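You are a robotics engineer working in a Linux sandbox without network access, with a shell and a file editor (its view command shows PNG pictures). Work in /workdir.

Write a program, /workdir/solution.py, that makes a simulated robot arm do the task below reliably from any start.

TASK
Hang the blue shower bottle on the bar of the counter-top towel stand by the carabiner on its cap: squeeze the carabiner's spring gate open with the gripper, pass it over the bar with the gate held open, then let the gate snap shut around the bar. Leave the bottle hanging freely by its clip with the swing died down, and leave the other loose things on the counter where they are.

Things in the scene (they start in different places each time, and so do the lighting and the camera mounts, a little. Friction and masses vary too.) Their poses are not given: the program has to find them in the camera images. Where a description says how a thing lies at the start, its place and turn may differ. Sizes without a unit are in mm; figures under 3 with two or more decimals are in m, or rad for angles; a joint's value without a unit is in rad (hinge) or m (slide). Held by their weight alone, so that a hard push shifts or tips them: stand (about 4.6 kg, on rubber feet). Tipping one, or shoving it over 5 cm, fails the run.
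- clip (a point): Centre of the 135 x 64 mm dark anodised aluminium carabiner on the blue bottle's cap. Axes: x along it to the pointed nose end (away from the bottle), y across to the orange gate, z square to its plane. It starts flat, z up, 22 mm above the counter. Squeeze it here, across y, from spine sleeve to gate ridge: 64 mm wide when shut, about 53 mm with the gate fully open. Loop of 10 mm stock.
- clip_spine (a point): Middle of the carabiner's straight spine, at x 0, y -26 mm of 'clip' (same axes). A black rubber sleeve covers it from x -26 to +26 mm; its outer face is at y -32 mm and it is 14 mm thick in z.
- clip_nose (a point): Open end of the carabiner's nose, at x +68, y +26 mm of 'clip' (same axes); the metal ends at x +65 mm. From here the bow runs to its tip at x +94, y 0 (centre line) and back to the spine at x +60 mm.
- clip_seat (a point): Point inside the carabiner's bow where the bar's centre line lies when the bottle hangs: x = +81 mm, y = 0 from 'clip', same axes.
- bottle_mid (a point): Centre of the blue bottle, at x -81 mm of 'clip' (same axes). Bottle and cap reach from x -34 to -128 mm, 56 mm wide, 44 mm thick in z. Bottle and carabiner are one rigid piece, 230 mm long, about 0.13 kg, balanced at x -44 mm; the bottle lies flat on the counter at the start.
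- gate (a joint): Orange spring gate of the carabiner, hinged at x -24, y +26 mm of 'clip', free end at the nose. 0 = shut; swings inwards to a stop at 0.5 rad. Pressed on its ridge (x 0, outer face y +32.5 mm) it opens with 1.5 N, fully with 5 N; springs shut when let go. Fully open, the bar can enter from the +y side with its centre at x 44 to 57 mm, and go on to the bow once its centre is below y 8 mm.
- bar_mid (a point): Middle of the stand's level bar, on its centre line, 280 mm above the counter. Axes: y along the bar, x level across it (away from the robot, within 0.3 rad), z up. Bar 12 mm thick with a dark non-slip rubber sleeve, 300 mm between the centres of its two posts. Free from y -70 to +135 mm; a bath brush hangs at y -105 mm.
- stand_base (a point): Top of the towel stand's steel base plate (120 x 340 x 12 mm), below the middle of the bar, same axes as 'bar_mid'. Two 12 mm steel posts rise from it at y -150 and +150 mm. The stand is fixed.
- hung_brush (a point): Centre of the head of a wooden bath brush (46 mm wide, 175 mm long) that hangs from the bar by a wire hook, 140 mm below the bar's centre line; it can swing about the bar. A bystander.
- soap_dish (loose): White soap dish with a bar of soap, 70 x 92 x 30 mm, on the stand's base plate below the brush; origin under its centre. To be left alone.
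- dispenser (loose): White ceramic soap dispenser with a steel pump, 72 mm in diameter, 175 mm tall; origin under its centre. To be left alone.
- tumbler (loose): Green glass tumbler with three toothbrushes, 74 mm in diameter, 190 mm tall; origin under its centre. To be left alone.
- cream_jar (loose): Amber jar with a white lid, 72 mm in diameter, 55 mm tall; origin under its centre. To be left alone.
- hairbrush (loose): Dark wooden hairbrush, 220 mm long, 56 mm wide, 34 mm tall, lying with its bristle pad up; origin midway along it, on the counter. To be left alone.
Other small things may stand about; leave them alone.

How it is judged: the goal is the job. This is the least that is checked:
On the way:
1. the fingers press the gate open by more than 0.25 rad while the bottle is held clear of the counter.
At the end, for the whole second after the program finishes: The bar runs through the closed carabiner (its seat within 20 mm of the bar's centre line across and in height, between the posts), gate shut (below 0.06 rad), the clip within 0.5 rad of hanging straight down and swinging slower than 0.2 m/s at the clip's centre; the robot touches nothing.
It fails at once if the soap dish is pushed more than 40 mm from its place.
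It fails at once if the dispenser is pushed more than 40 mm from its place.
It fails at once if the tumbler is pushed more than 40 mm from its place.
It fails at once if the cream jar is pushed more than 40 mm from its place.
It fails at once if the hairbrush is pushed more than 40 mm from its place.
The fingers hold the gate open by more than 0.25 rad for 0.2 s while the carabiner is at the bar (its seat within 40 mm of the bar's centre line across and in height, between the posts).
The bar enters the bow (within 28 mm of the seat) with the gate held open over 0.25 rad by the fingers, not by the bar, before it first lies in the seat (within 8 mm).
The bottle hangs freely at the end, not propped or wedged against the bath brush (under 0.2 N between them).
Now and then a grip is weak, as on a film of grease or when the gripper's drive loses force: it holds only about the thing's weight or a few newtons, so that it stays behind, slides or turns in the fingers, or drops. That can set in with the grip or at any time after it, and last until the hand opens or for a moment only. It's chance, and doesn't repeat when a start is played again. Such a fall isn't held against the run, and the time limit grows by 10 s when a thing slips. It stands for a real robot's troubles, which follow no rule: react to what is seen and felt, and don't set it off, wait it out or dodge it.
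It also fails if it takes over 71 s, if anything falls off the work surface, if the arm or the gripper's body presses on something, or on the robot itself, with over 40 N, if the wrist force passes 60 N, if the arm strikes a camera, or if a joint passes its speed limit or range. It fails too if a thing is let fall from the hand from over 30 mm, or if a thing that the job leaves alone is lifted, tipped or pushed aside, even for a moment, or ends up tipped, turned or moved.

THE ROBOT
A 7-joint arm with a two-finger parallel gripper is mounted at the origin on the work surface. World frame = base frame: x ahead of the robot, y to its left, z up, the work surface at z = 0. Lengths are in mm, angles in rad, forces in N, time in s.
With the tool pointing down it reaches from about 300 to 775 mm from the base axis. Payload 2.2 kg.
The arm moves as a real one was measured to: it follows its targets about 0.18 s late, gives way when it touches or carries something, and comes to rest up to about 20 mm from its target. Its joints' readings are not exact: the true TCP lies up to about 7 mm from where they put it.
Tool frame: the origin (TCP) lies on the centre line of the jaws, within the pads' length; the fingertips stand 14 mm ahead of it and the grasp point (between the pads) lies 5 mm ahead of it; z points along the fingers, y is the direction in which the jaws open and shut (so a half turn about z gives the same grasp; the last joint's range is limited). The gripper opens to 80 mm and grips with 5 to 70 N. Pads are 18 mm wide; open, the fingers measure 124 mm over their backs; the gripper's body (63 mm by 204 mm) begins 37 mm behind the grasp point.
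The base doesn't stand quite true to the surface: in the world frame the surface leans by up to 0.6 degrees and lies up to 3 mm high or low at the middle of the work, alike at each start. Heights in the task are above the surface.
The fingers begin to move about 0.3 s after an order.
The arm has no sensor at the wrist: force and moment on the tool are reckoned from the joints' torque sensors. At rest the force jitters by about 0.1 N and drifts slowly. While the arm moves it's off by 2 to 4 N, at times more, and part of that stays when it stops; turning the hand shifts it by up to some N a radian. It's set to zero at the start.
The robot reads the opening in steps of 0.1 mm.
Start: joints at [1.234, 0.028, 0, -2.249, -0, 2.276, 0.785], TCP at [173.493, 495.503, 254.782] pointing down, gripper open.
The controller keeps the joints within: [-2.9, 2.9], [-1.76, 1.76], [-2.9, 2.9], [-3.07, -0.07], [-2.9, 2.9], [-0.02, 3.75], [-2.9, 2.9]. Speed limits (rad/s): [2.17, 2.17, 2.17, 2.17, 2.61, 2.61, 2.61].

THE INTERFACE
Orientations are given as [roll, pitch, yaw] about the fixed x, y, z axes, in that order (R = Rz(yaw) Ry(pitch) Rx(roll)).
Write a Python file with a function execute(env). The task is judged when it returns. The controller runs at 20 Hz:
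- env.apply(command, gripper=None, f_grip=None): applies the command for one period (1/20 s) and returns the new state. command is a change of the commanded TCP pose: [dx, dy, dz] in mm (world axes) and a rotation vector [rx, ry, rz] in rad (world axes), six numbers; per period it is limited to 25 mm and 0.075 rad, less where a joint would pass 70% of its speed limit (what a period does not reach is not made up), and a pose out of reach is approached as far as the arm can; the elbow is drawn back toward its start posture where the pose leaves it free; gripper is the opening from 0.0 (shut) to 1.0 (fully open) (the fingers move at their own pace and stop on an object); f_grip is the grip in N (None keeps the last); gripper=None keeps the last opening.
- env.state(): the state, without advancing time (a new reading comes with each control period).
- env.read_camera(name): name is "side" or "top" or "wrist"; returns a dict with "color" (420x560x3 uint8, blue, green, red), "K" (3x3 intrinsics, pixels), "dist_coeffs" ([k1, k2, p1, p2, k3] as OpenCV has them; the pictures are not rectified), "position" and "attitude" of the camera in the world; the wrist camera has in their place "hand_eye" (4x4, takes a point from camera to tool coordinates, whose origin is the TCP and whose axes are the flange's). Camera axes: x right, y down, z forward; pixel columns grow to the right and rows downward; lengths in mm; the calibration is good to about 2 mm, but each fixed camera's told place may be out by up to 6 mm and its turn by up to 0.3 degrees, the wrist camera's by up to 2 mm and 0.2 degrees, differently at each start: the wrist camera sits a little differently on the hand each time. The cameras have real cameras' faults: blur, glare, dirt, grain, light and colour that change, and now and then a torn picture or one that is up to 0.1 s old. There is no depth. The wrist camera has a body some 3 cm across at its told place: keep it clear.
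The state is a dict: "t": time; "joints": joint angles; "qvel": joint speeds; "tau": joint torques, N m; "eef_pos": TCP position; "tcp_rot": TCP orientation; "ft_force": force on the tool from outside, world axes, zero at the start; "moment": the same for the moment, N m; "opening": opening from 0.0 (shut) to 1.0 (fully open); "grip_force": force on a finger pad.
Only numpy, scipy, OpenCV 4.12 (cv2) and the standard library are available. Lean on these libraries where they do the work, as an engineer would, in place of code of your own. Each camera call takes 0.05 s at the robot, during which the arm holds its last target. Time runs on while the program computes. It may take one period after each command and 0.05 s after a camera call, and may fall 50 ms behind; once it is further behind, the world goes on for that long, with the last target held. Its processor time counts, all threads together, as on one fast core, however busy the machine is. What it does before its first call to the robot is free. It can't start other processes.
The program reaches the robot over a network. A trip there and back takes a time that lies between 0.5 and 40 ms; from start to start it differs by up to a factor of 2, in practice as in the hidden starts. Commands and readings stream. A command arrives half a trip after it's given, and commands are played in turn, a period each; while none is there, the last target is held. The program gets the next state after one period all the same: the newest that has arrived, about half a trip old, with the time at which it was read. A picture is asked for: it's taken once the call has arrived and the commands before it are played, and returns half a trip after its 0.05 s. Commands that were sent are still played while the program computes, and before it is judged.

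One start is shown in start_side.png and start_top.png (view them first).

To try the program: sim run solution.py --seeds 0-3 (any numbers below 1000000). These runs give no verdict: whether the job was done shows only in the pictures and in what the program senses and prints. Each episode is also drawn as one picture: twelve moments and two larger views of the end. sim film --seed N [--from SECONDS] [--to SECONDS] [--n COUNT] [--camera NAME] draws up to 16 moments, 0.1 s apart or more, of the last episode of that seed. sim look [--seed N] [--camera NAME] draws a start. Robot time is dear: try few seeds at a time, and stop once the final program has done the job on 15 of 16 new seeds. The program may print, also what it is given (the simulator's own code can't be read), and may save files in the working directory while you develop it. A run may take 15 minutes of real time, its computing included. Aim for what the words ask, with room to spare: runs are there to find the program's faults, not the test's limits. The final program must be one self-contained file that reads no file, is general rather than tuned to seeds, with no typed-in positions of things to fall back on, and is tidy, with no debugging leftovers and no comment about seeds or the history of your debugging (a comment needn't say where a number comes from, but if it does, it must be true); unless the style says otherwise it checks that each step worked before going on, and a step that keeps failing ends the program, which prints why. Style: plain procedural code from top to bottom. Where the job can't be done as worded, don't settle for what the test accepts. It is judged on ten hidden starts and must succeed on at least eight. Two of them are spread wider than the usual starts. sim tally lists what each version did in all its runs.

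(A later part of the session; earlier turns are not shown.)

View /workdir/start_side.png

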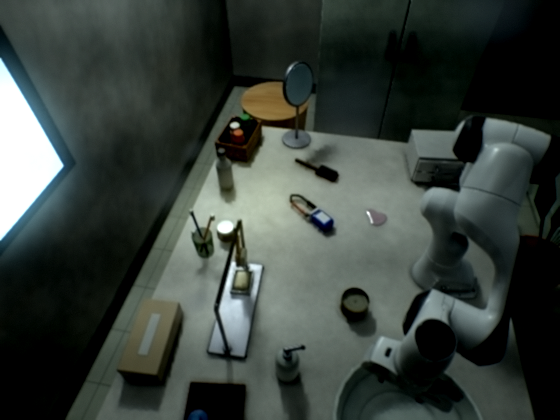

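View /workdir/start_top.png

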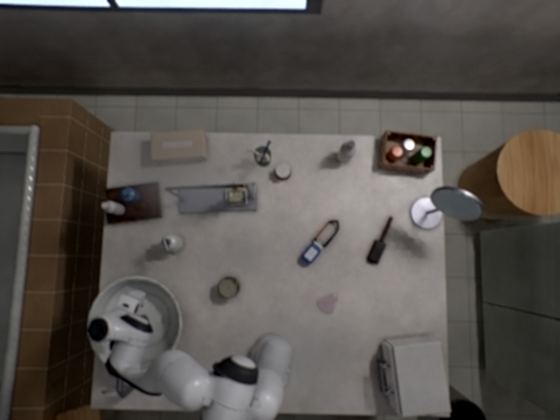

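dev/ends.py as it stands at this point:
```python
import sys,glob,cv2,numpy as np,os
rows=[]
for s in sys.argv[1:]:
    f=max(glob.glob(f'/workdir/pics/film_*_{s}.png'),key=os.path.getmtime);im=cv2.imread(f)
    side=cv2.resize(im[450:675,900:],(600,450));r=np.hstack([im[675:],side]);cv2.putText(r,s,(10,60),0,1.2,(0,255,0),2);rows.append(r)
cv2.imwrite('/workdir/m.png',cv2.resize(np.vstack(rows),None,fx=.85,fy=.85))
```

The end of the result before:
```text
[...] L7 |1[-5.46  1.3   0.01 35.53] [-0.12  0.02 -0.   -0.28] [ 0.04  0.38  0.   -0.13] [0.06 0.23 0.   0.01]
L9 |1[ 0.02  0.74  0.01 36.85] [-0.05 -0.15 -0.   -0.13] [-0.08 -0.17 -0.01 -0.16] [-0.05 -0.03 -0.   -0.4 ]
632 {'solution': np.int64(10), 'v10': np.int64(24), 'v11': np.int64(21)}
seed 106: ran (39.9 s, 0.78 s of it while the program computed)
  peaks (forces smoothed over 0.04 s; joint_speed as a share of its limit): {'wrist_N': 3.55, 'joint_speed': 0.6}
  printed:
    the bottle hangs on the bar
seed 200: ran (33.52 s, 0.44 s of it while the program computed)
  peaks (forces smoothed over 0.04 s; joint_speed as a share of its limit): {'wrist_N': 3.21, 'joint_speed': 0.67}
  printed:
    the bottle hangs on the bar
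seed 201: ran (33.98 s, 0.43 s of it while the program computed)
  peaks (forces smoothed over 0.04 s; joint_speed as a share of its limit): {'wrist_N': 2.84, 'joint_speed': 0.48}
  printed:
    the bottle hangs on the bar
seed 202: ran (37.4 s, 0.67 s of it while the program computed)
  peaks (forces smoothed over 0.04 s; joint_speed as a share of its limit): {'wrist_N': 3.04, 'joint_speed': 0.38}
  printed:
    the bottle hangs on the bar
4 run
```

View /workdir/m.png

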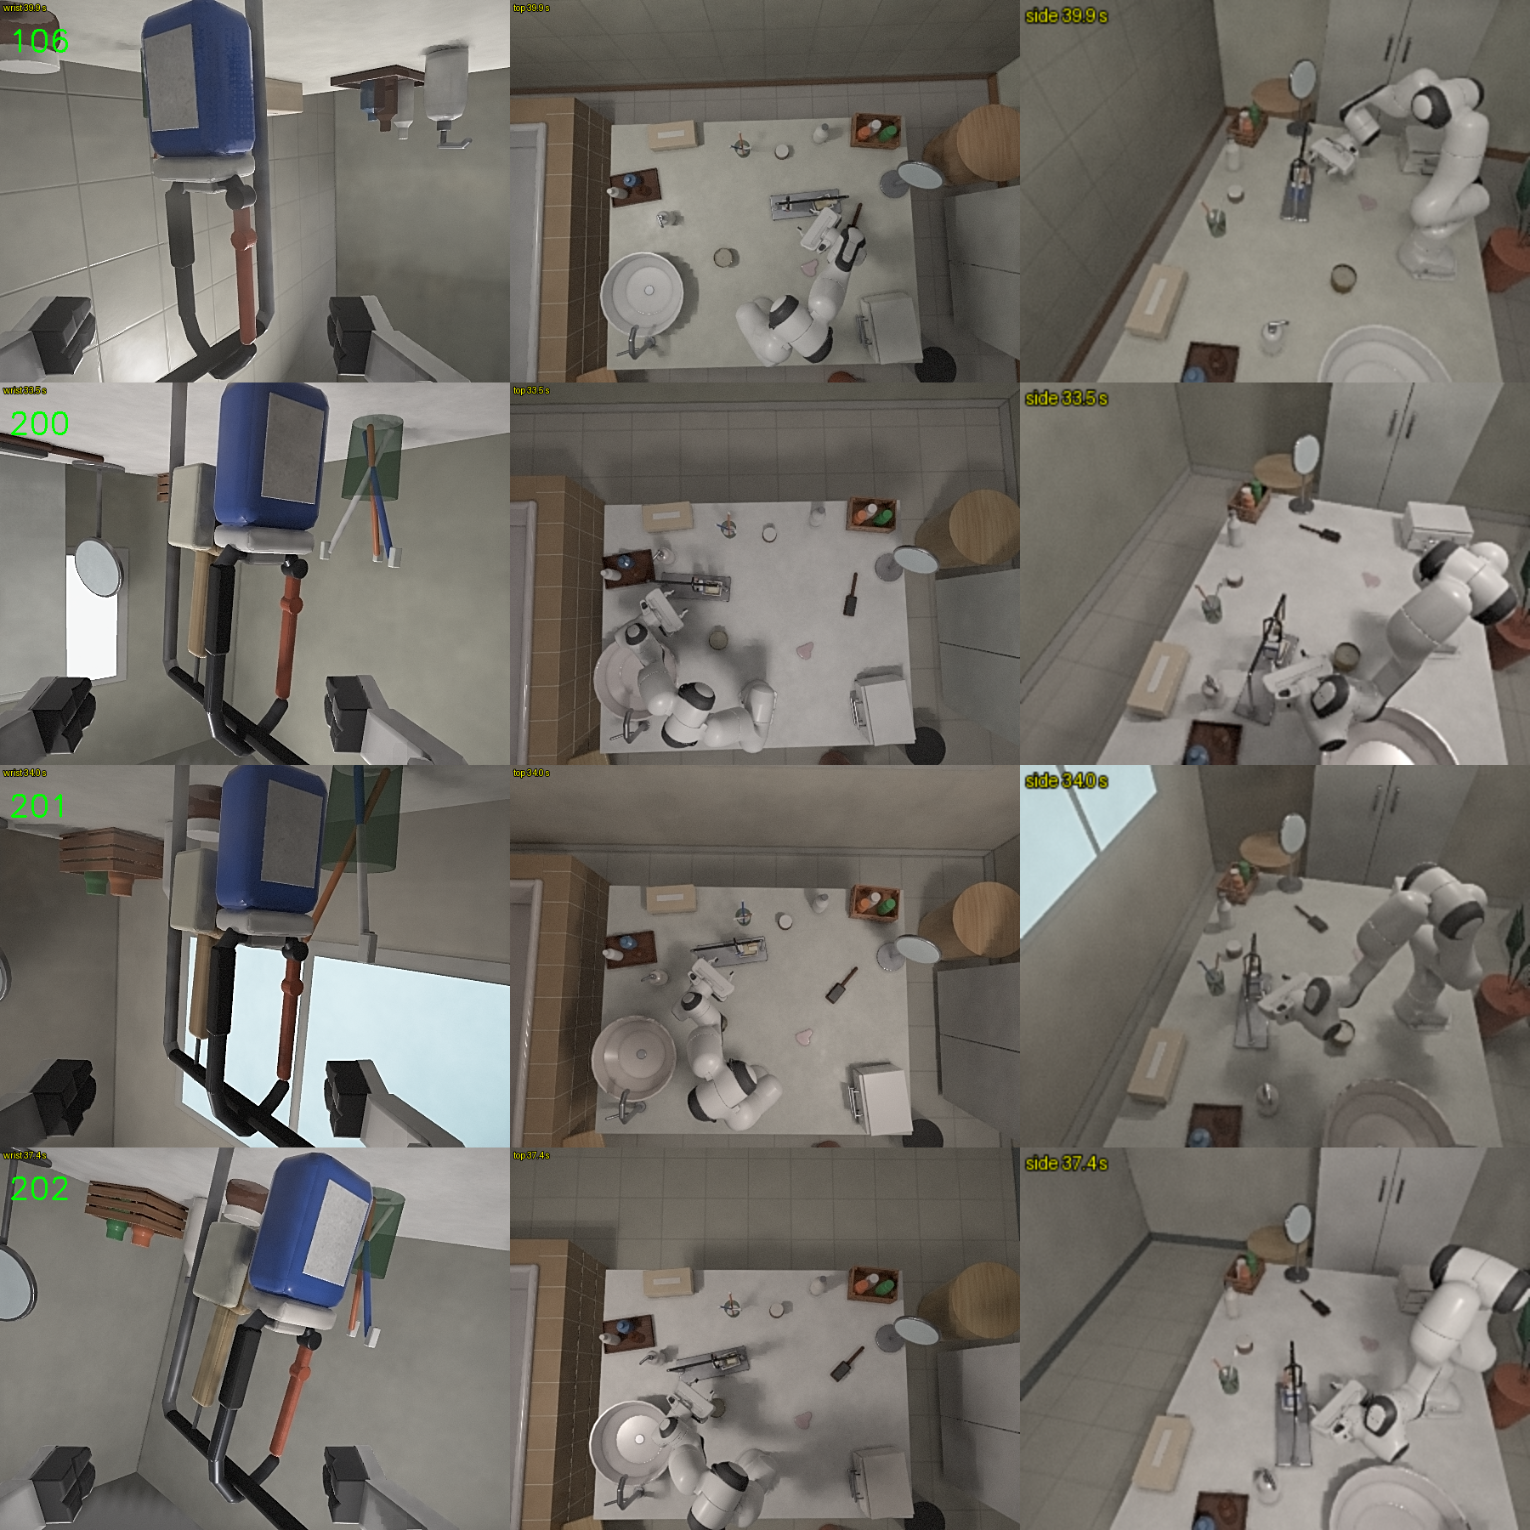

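```bash
cd /workdir && sim run solution.py --seeds 203-206 | grep -v drawn; python3 dev/ends.py 203 204 205 206
```

View /workdir/m.png

```text
seed 203: ran (33.06 s, 0.5 s of it while the program computed)
  peaks (forces smoothed over 0.04 s; joint_speed as a share of its limit): {'wrist_N': 3.08, 'joint_speed': 0.48}
  printed:
    the bottle hangs on the bar
seed 204: ran (58.13 s, 0.85 s of it while the program computed)
  peaks (forces smoothed over 0.04 s; joint_speed as a share of its limit): {'wrist_N': 3.18, 'joint_speed': 0.6}
  printed:
    laying the bottle elsewhere for a better grasp
    laying the bottle elsewhere for a better grasp
    the bottle hangs on the bar
seed 205: ran (47.63 s, 0.69 s of it while the program computed)
  peaks (forces smoothed over 0.04 s; joint_speed as a share of its limit): {'wrist_N': 4.87, 'joint_speed': 0.59}
  printed:
    laying the bottle elsewhere for a better grasp
    the bottle hangs on the bar
seed 206: ran (36.23 s, 0.48 s of it while the program computed)
  peaks (forces smoothed over 0.04 s; joint_speed as a share of its limit): {'wrist_N': 3.21, 'joint_speed': 0.65}
  printed:
    the bottle hangs on the bar
4 run
```

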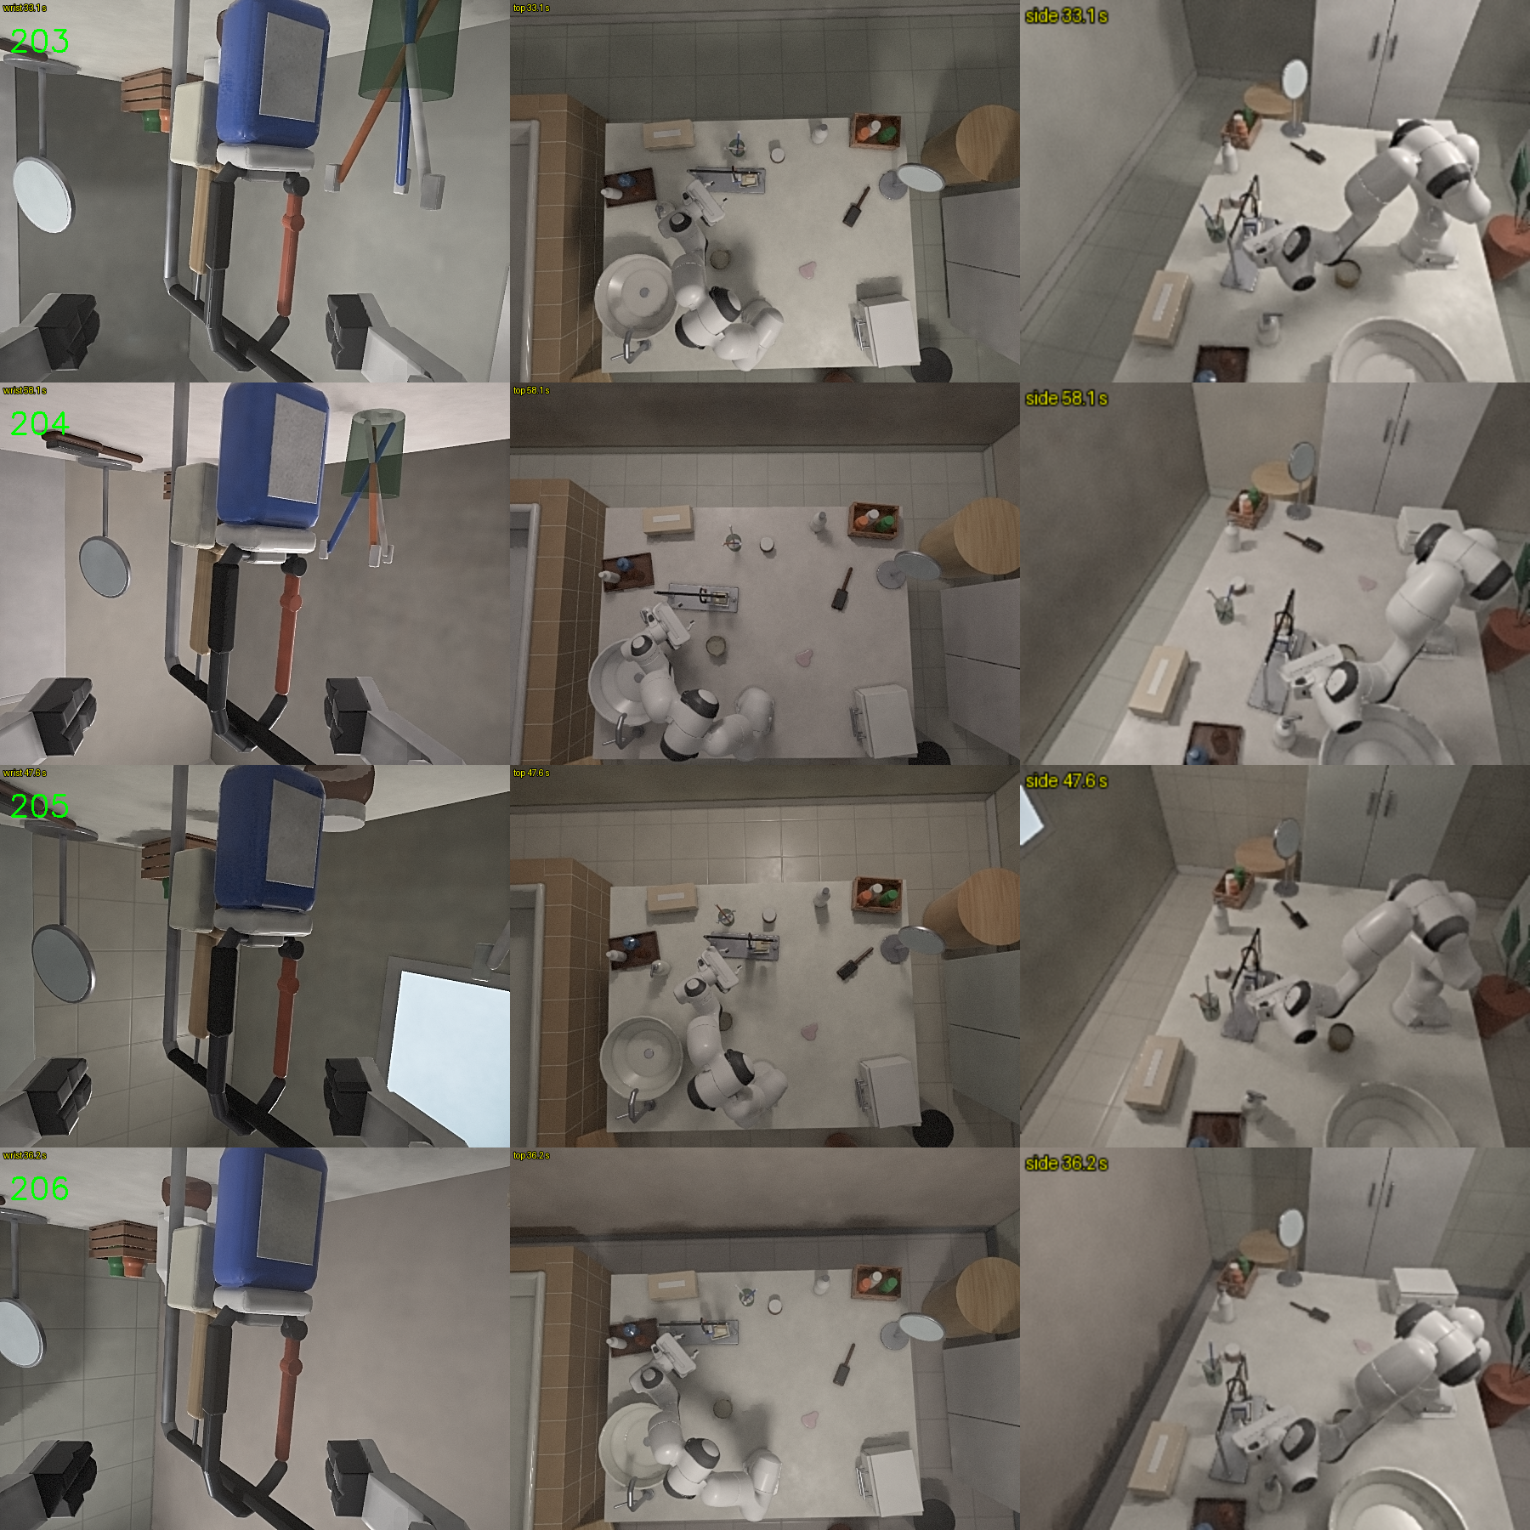

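```bash
cd /workdir && sim film --seed 204 --from 13 --to 24 --n 16 --camera wrist; sim tally | tail -4
```

```text
picture: /workdir/pics/part_6_204.png
version 14, dev/logged.py: 4 runs, on seeds 4,8,12,23; peak wrist force 7 N, highest fall 124 mm, largest shift of a thing to be left alone 5 mm
version 15, solution.py: 8 runs, on seeds 100-107; peak wrist force 4 N, highest fall 7 mm, largest shift of a thing to be left alone 0 mm
version 16, dev/logged.py: 1 runs, on seeds 106; peak wrist force 4 N, highest fall 0 mm, largest shift of a thing to be left alone 0 mm
version 17, solution.py as it stands: 8 runs, on seeds 106,200-206; peak wrist force 5 N, highest fall 5 mm, largest shift of a thing to be left alone 0 mm
```

View /workdir/pics/part_6_204.png

```bash
cd /workdir && ls pics/*_204.png
```

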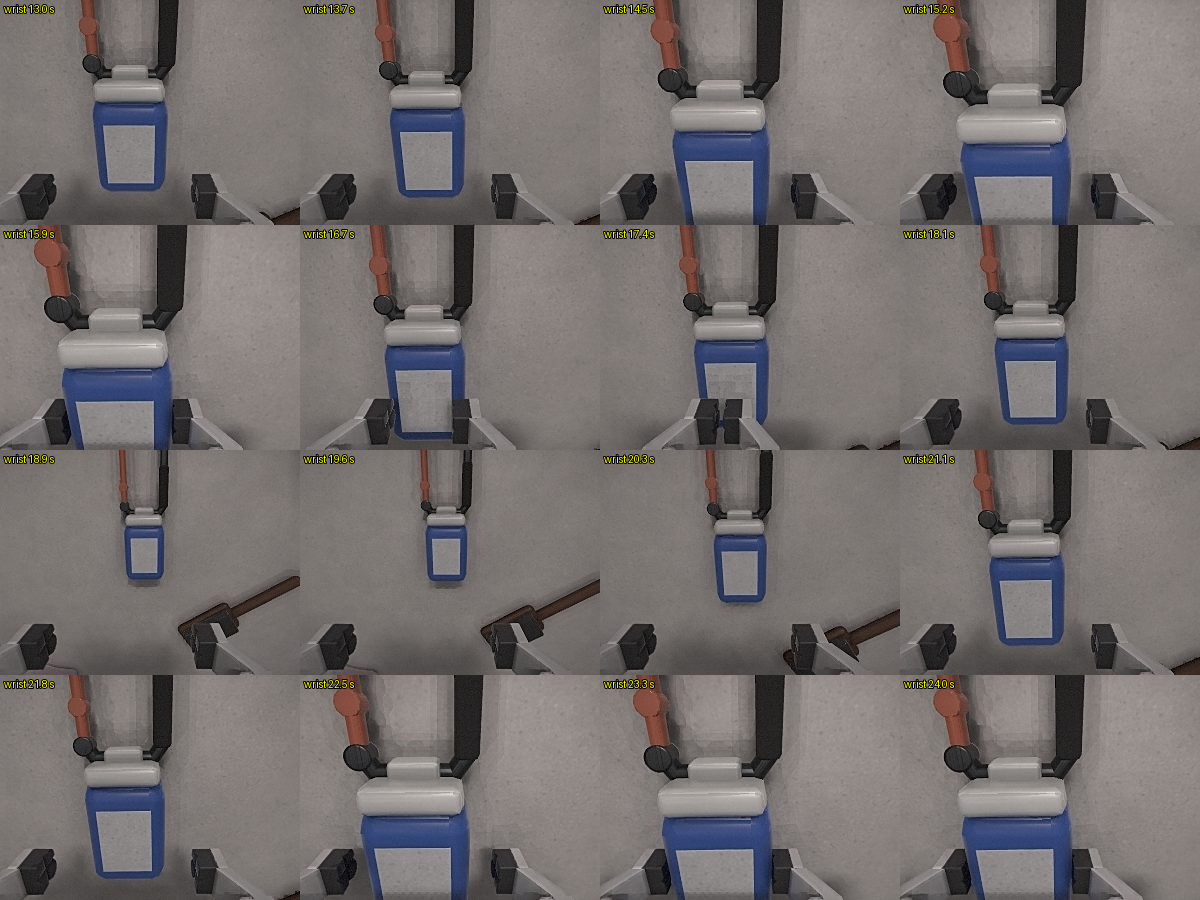

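```text
pics/film_85_204.png
pics/part_6_204.png
```

```bash
cd /workdir && sim run solution.py --seeds 207-210 | grep -v drawn; python3 dev/ends.py 207 208 209 210
```

View /workdir/m.png

```text
seed 207: ran (34.73 s, 0.88 s of it while the program computed)
  peaks (forces smoothed over 0.04 s; joint_speed as a share of its limit): {'wrist_N': 2.91, 'joint_speed': 0.42}
  printed:
    the bottle hangs on the bar
seed 208: ran (33.46 s, 0.56 s of it while the program computed)
  peaks (forces smoothed over 0.04 s; joint_speed as a share of its limit): {'wrist_N': 3.23, 'joint_speed': 0.51}
  printed:
    the bottle hangs on the bar
seed 209: ran (36.69 s, 0.4 s of it while the program computed)
  peaks (forces smoothed over 0.04 s; joint_speed as a share of its limit): {'wrist_N': 3.61, 'joint_speed': 0.55}
  printed:
    the bottle hangs on the bar
seed 210: ran (37.73 s, 0.58 s of it while the program computed)
  peaks (forces smoothed over 0.04 s; joint_speed as a share of its limit): {'wrist_N': 3.22, 'joint_speed': 0.55}
  printed:
    the bottle hangs on the bar
4 run
```

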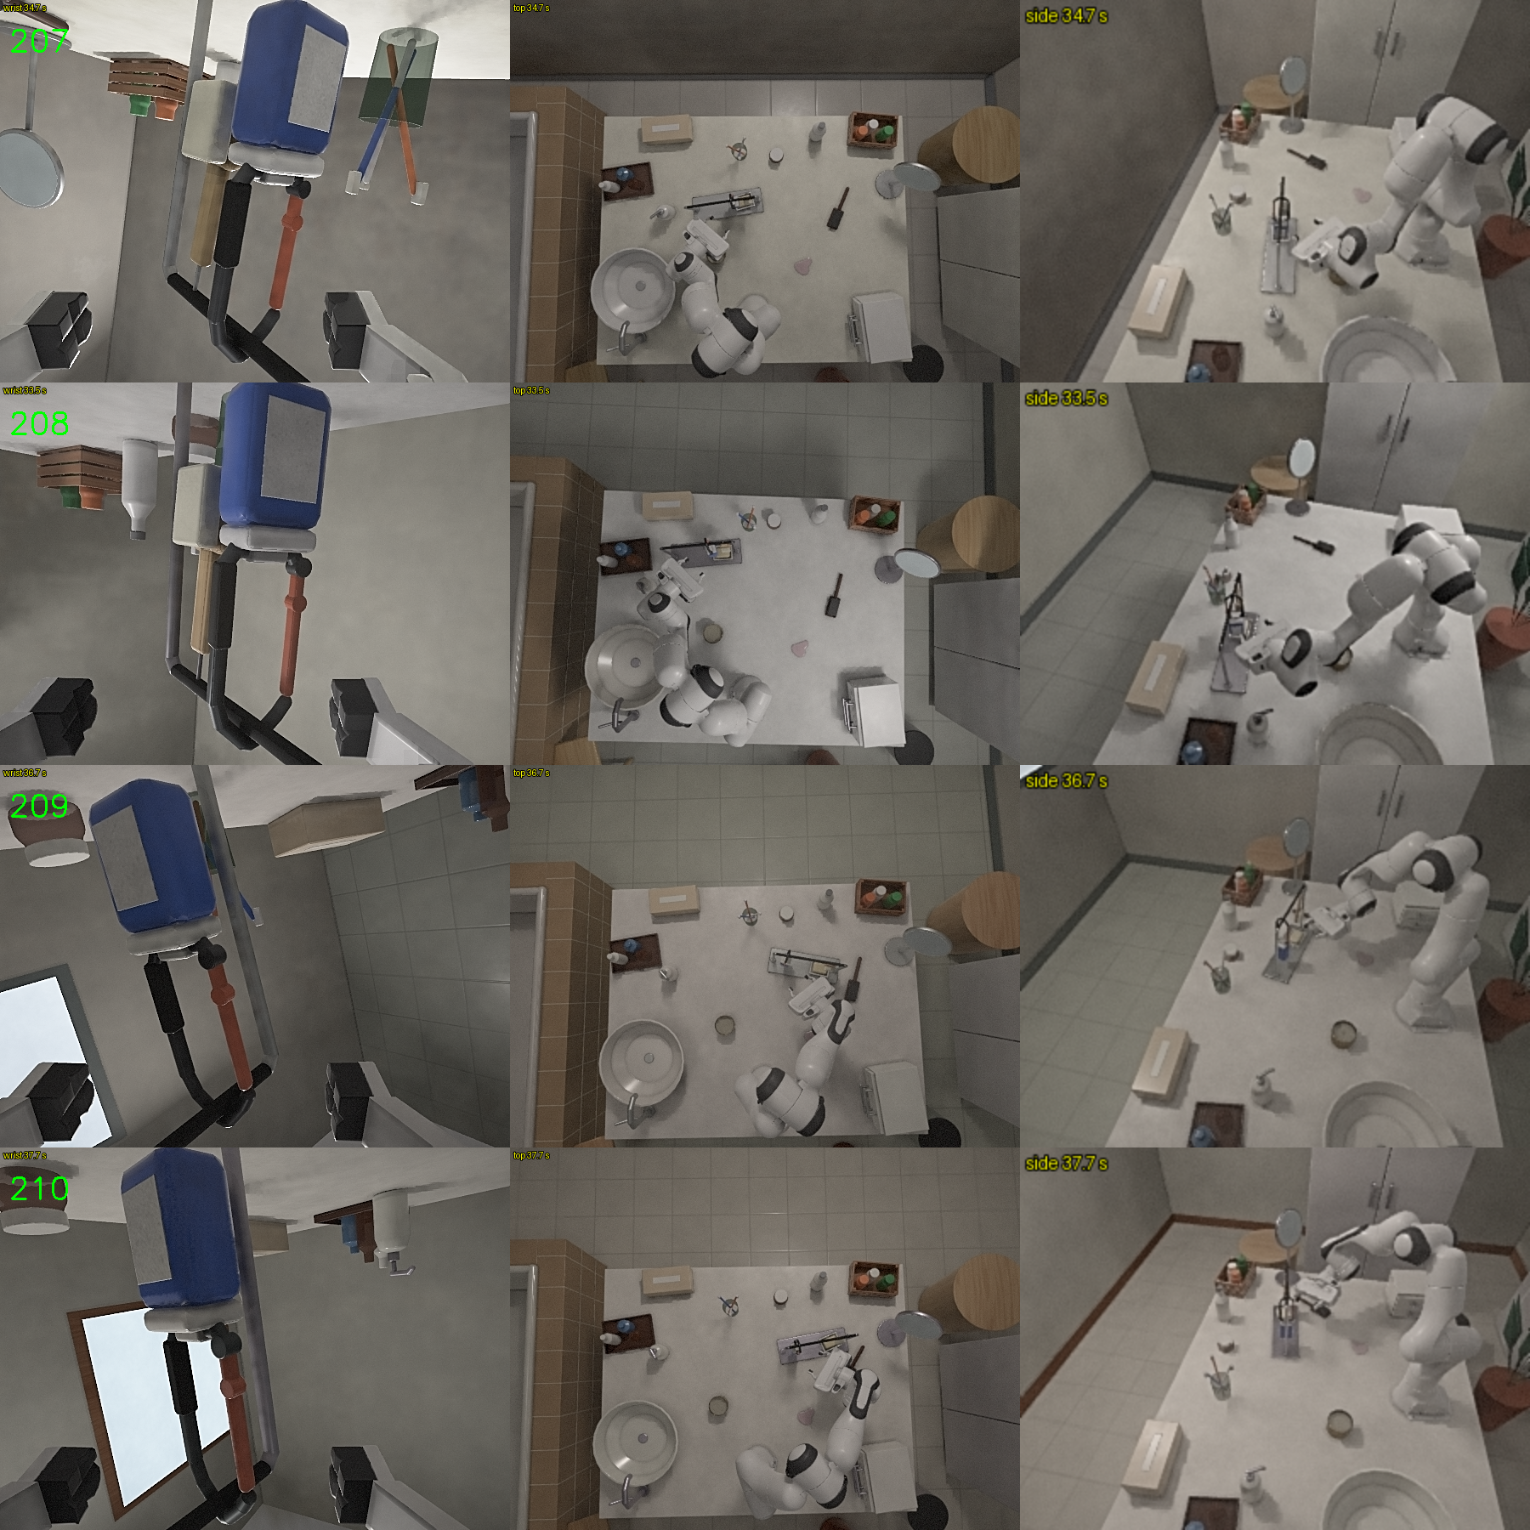

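```bash
cd /workdir && sim run solution.py --seeds 211-215 | grep -v drawn; python3 dev/ends.py 211 212 213 214 215; sim tally | tail -9
```

View /workdir/m.png

```text
seed 211: ran (31.22 s, 0.65 s of it while the program computed)
  peaks (forces smoothed over 0.04 s; joint_speed as a share of its limit): {'wrist_N': 3.32, 'joint_speed': 0.56}
  printed:
    the bottle hangs on the bar
seed 212: ran (38.97 s, 0.76 s of it while the program computed)
  peaks (forces smoothed over 0.04 s; joint_speed as a share of its limit): {'wrist_N': 3.15, 'joint_speed': 0.68}
  printed:
    the bottle hangs on the bar
seed 213: ran (41.22 s, 1.0 s of it while the program computed)
  peaks (forces smoothed over 0.04 s; joint_speed as a share of its limit): {'wrist_N': 3.3, 'joint_speed': 0.4}
  printed:
    the bottle hangs on the bar
seed 214: ran (32.96 s, 0.94 s of it while the program computed)
  peaks (forces smoothed over 0.04 s; joint_speed as a share of its limit): {'wrist_N': 3.29, 'joint_speed': 0.54}
  printed:
    the bottle hangs on the bar
seed 215: ran (35.34 s, 0.69 s of it while the program computed)
  peaks (forces smoothed over 0.04 s; joint_speed as a share of its limit): {'wrist_N': 3.1, 'joint_speed': 0.65}
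  printed:
    the bottle hangs on the bar
5 run
version 9, dev/logged.py: 4 runs, on seeds 2-3,8,23; peak wrist force 6 N, highest fall 5 mm, largest shift of a thing to be left alone 0 mm
version 10, dev/logged.py: 4 runs, on seeds 2-3,8,23; peak wrist force 3 N, highest fall 232 mm, largest shift of a thing to be left alone 35 mm
version 11, dev/logged.py: 2 runs, on seeds 6,26; peak wrist force 7 N, highest fall 3 mm, largest shift of a thing to be left alone 0 mm
version 12, dev/logged.py: 4 runs, on seeds 2-3,8,23; peak wrist force 8 N, highest fall 229 mm, largest shift of a thing to be left alone 32 mm
version 13, dev/logged.py: 2 runs, on seeds 8,23; peak wrist force 16 N, highest fall 200 mm, largest shift of a thing to be left alone 0 mm
version 14, dev/logged.py: 4 runs, on seeds 4,8,12,23; peak wrist force 7 N, highest fall 124 mm, largest shift of a thing to be left alone 5 mm
version 15, solution.py: 8 runs, on seeds 100-107; peak wrist force 4 N, highest fall 7 mm, largest shift of a thing to be left alone 0 mm
version 16, dev/logged.py: 1 runs, on seeds 106; peak wrist force 4 N, highest fall 0 mm, largest shift of a thing to be left alone 0 mm
version 17, solution.py as it stands: 17 runs, on seeds 106,200-215; peak wrist force 5 N, highest fall 5 mm, largest shift of a thing to be left alone 0 mm
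```

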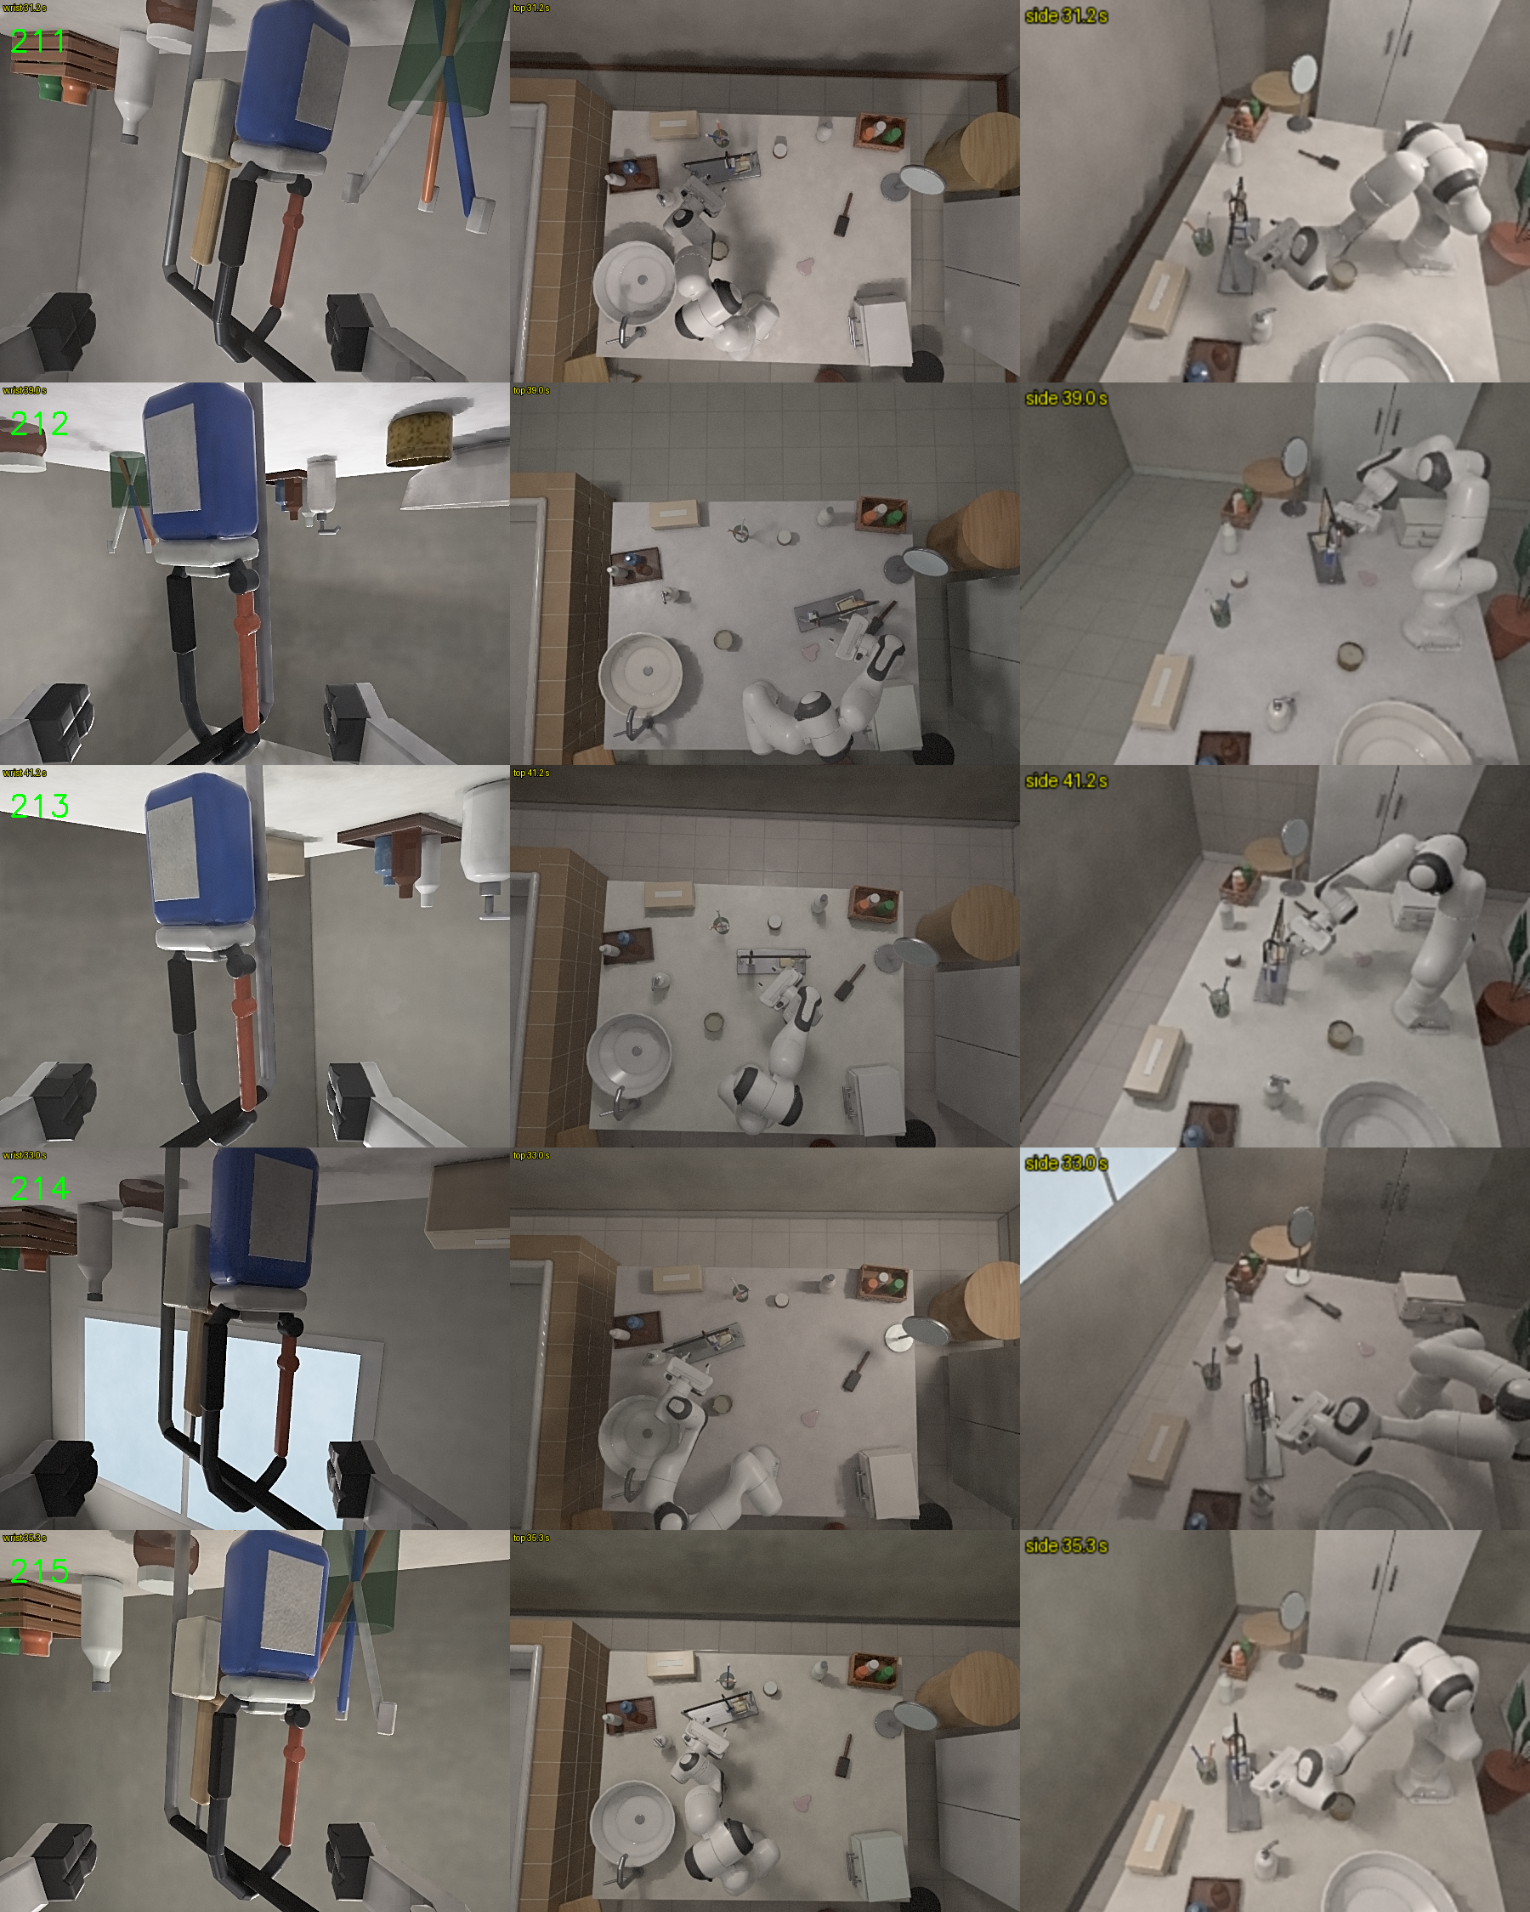

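```bash
cd /workdir && sim film --seed 214 --from 23.5 --to 29.5 --n 12 --camera wrist && python3 - <<'E'
import cv2,glob,numpy as np
out=[]
for s,(x,y) in {204:(240,110),207:(260,100),214:(235,115),202:(245,110)}.items():
    im=cv2.imread(sorted(glob.glob(f'pics/film_*_{s}.png'))[-1])[675:,600:]
    out.append(cv2.resize(im[y-37:y+38,x-50:x+50] if 0 else im[y-45:y+45,x-60:x+60],(300,225),interpolation=cv2.INTER_CUBIC))
a=cv2.imread(sorted(glob.glob('pics/part_*_214.png'))[-1])
cv2.imwrite('m.png',np.vstack([a,np.hstack(out)]))
E
grep -nE "seed|DBG|pickle|open\(" solution.py; wc -l solution.py
```

View /workdir/m.png

```text
picture: /workdir/pics/part_7_214.png
1015 solution.py
```

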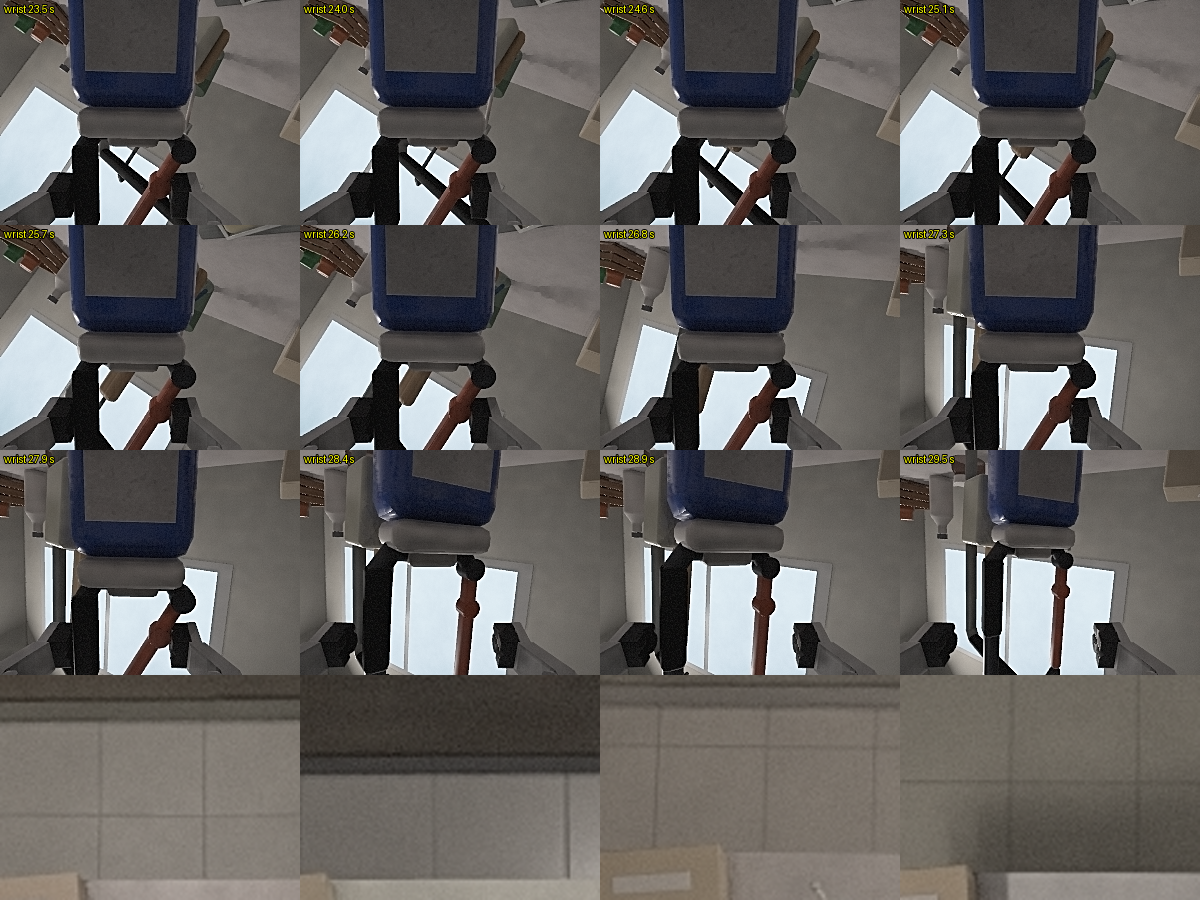

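```bash
cd /workdir && python3 - <<'E'
import cv2,glob,numpy as np
out=[]
for s,(x,y) in {204:(238,252),207:(268,238),214:(245,228),202:(255,250),205:(280,212),209:(335,230)}.items():
    im=cv2.imread(sorted(glob.glob(f'pics/film_*_{s}.png'))[-1])[675:,600:]
    out.append(cv2.resize(im[y-30:y+30,x-45:x+45],(540,360),interpolation=cv2.INTER_CUBIC))
cv2.imwrite('m.png',np.vstack([np.hstack(out[:3]),np.hstack(out[3:])]))
E
```

View /workdir/m.png

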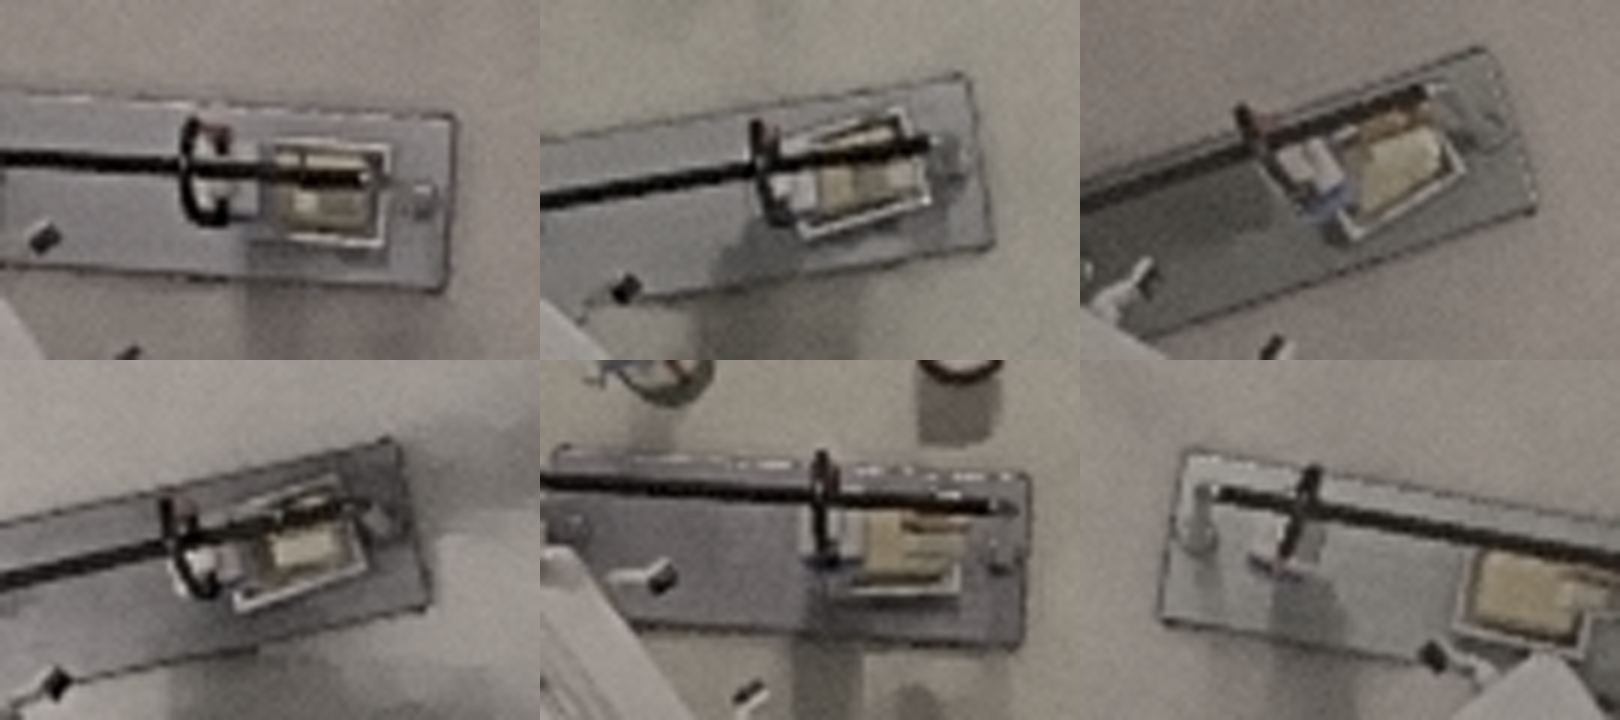

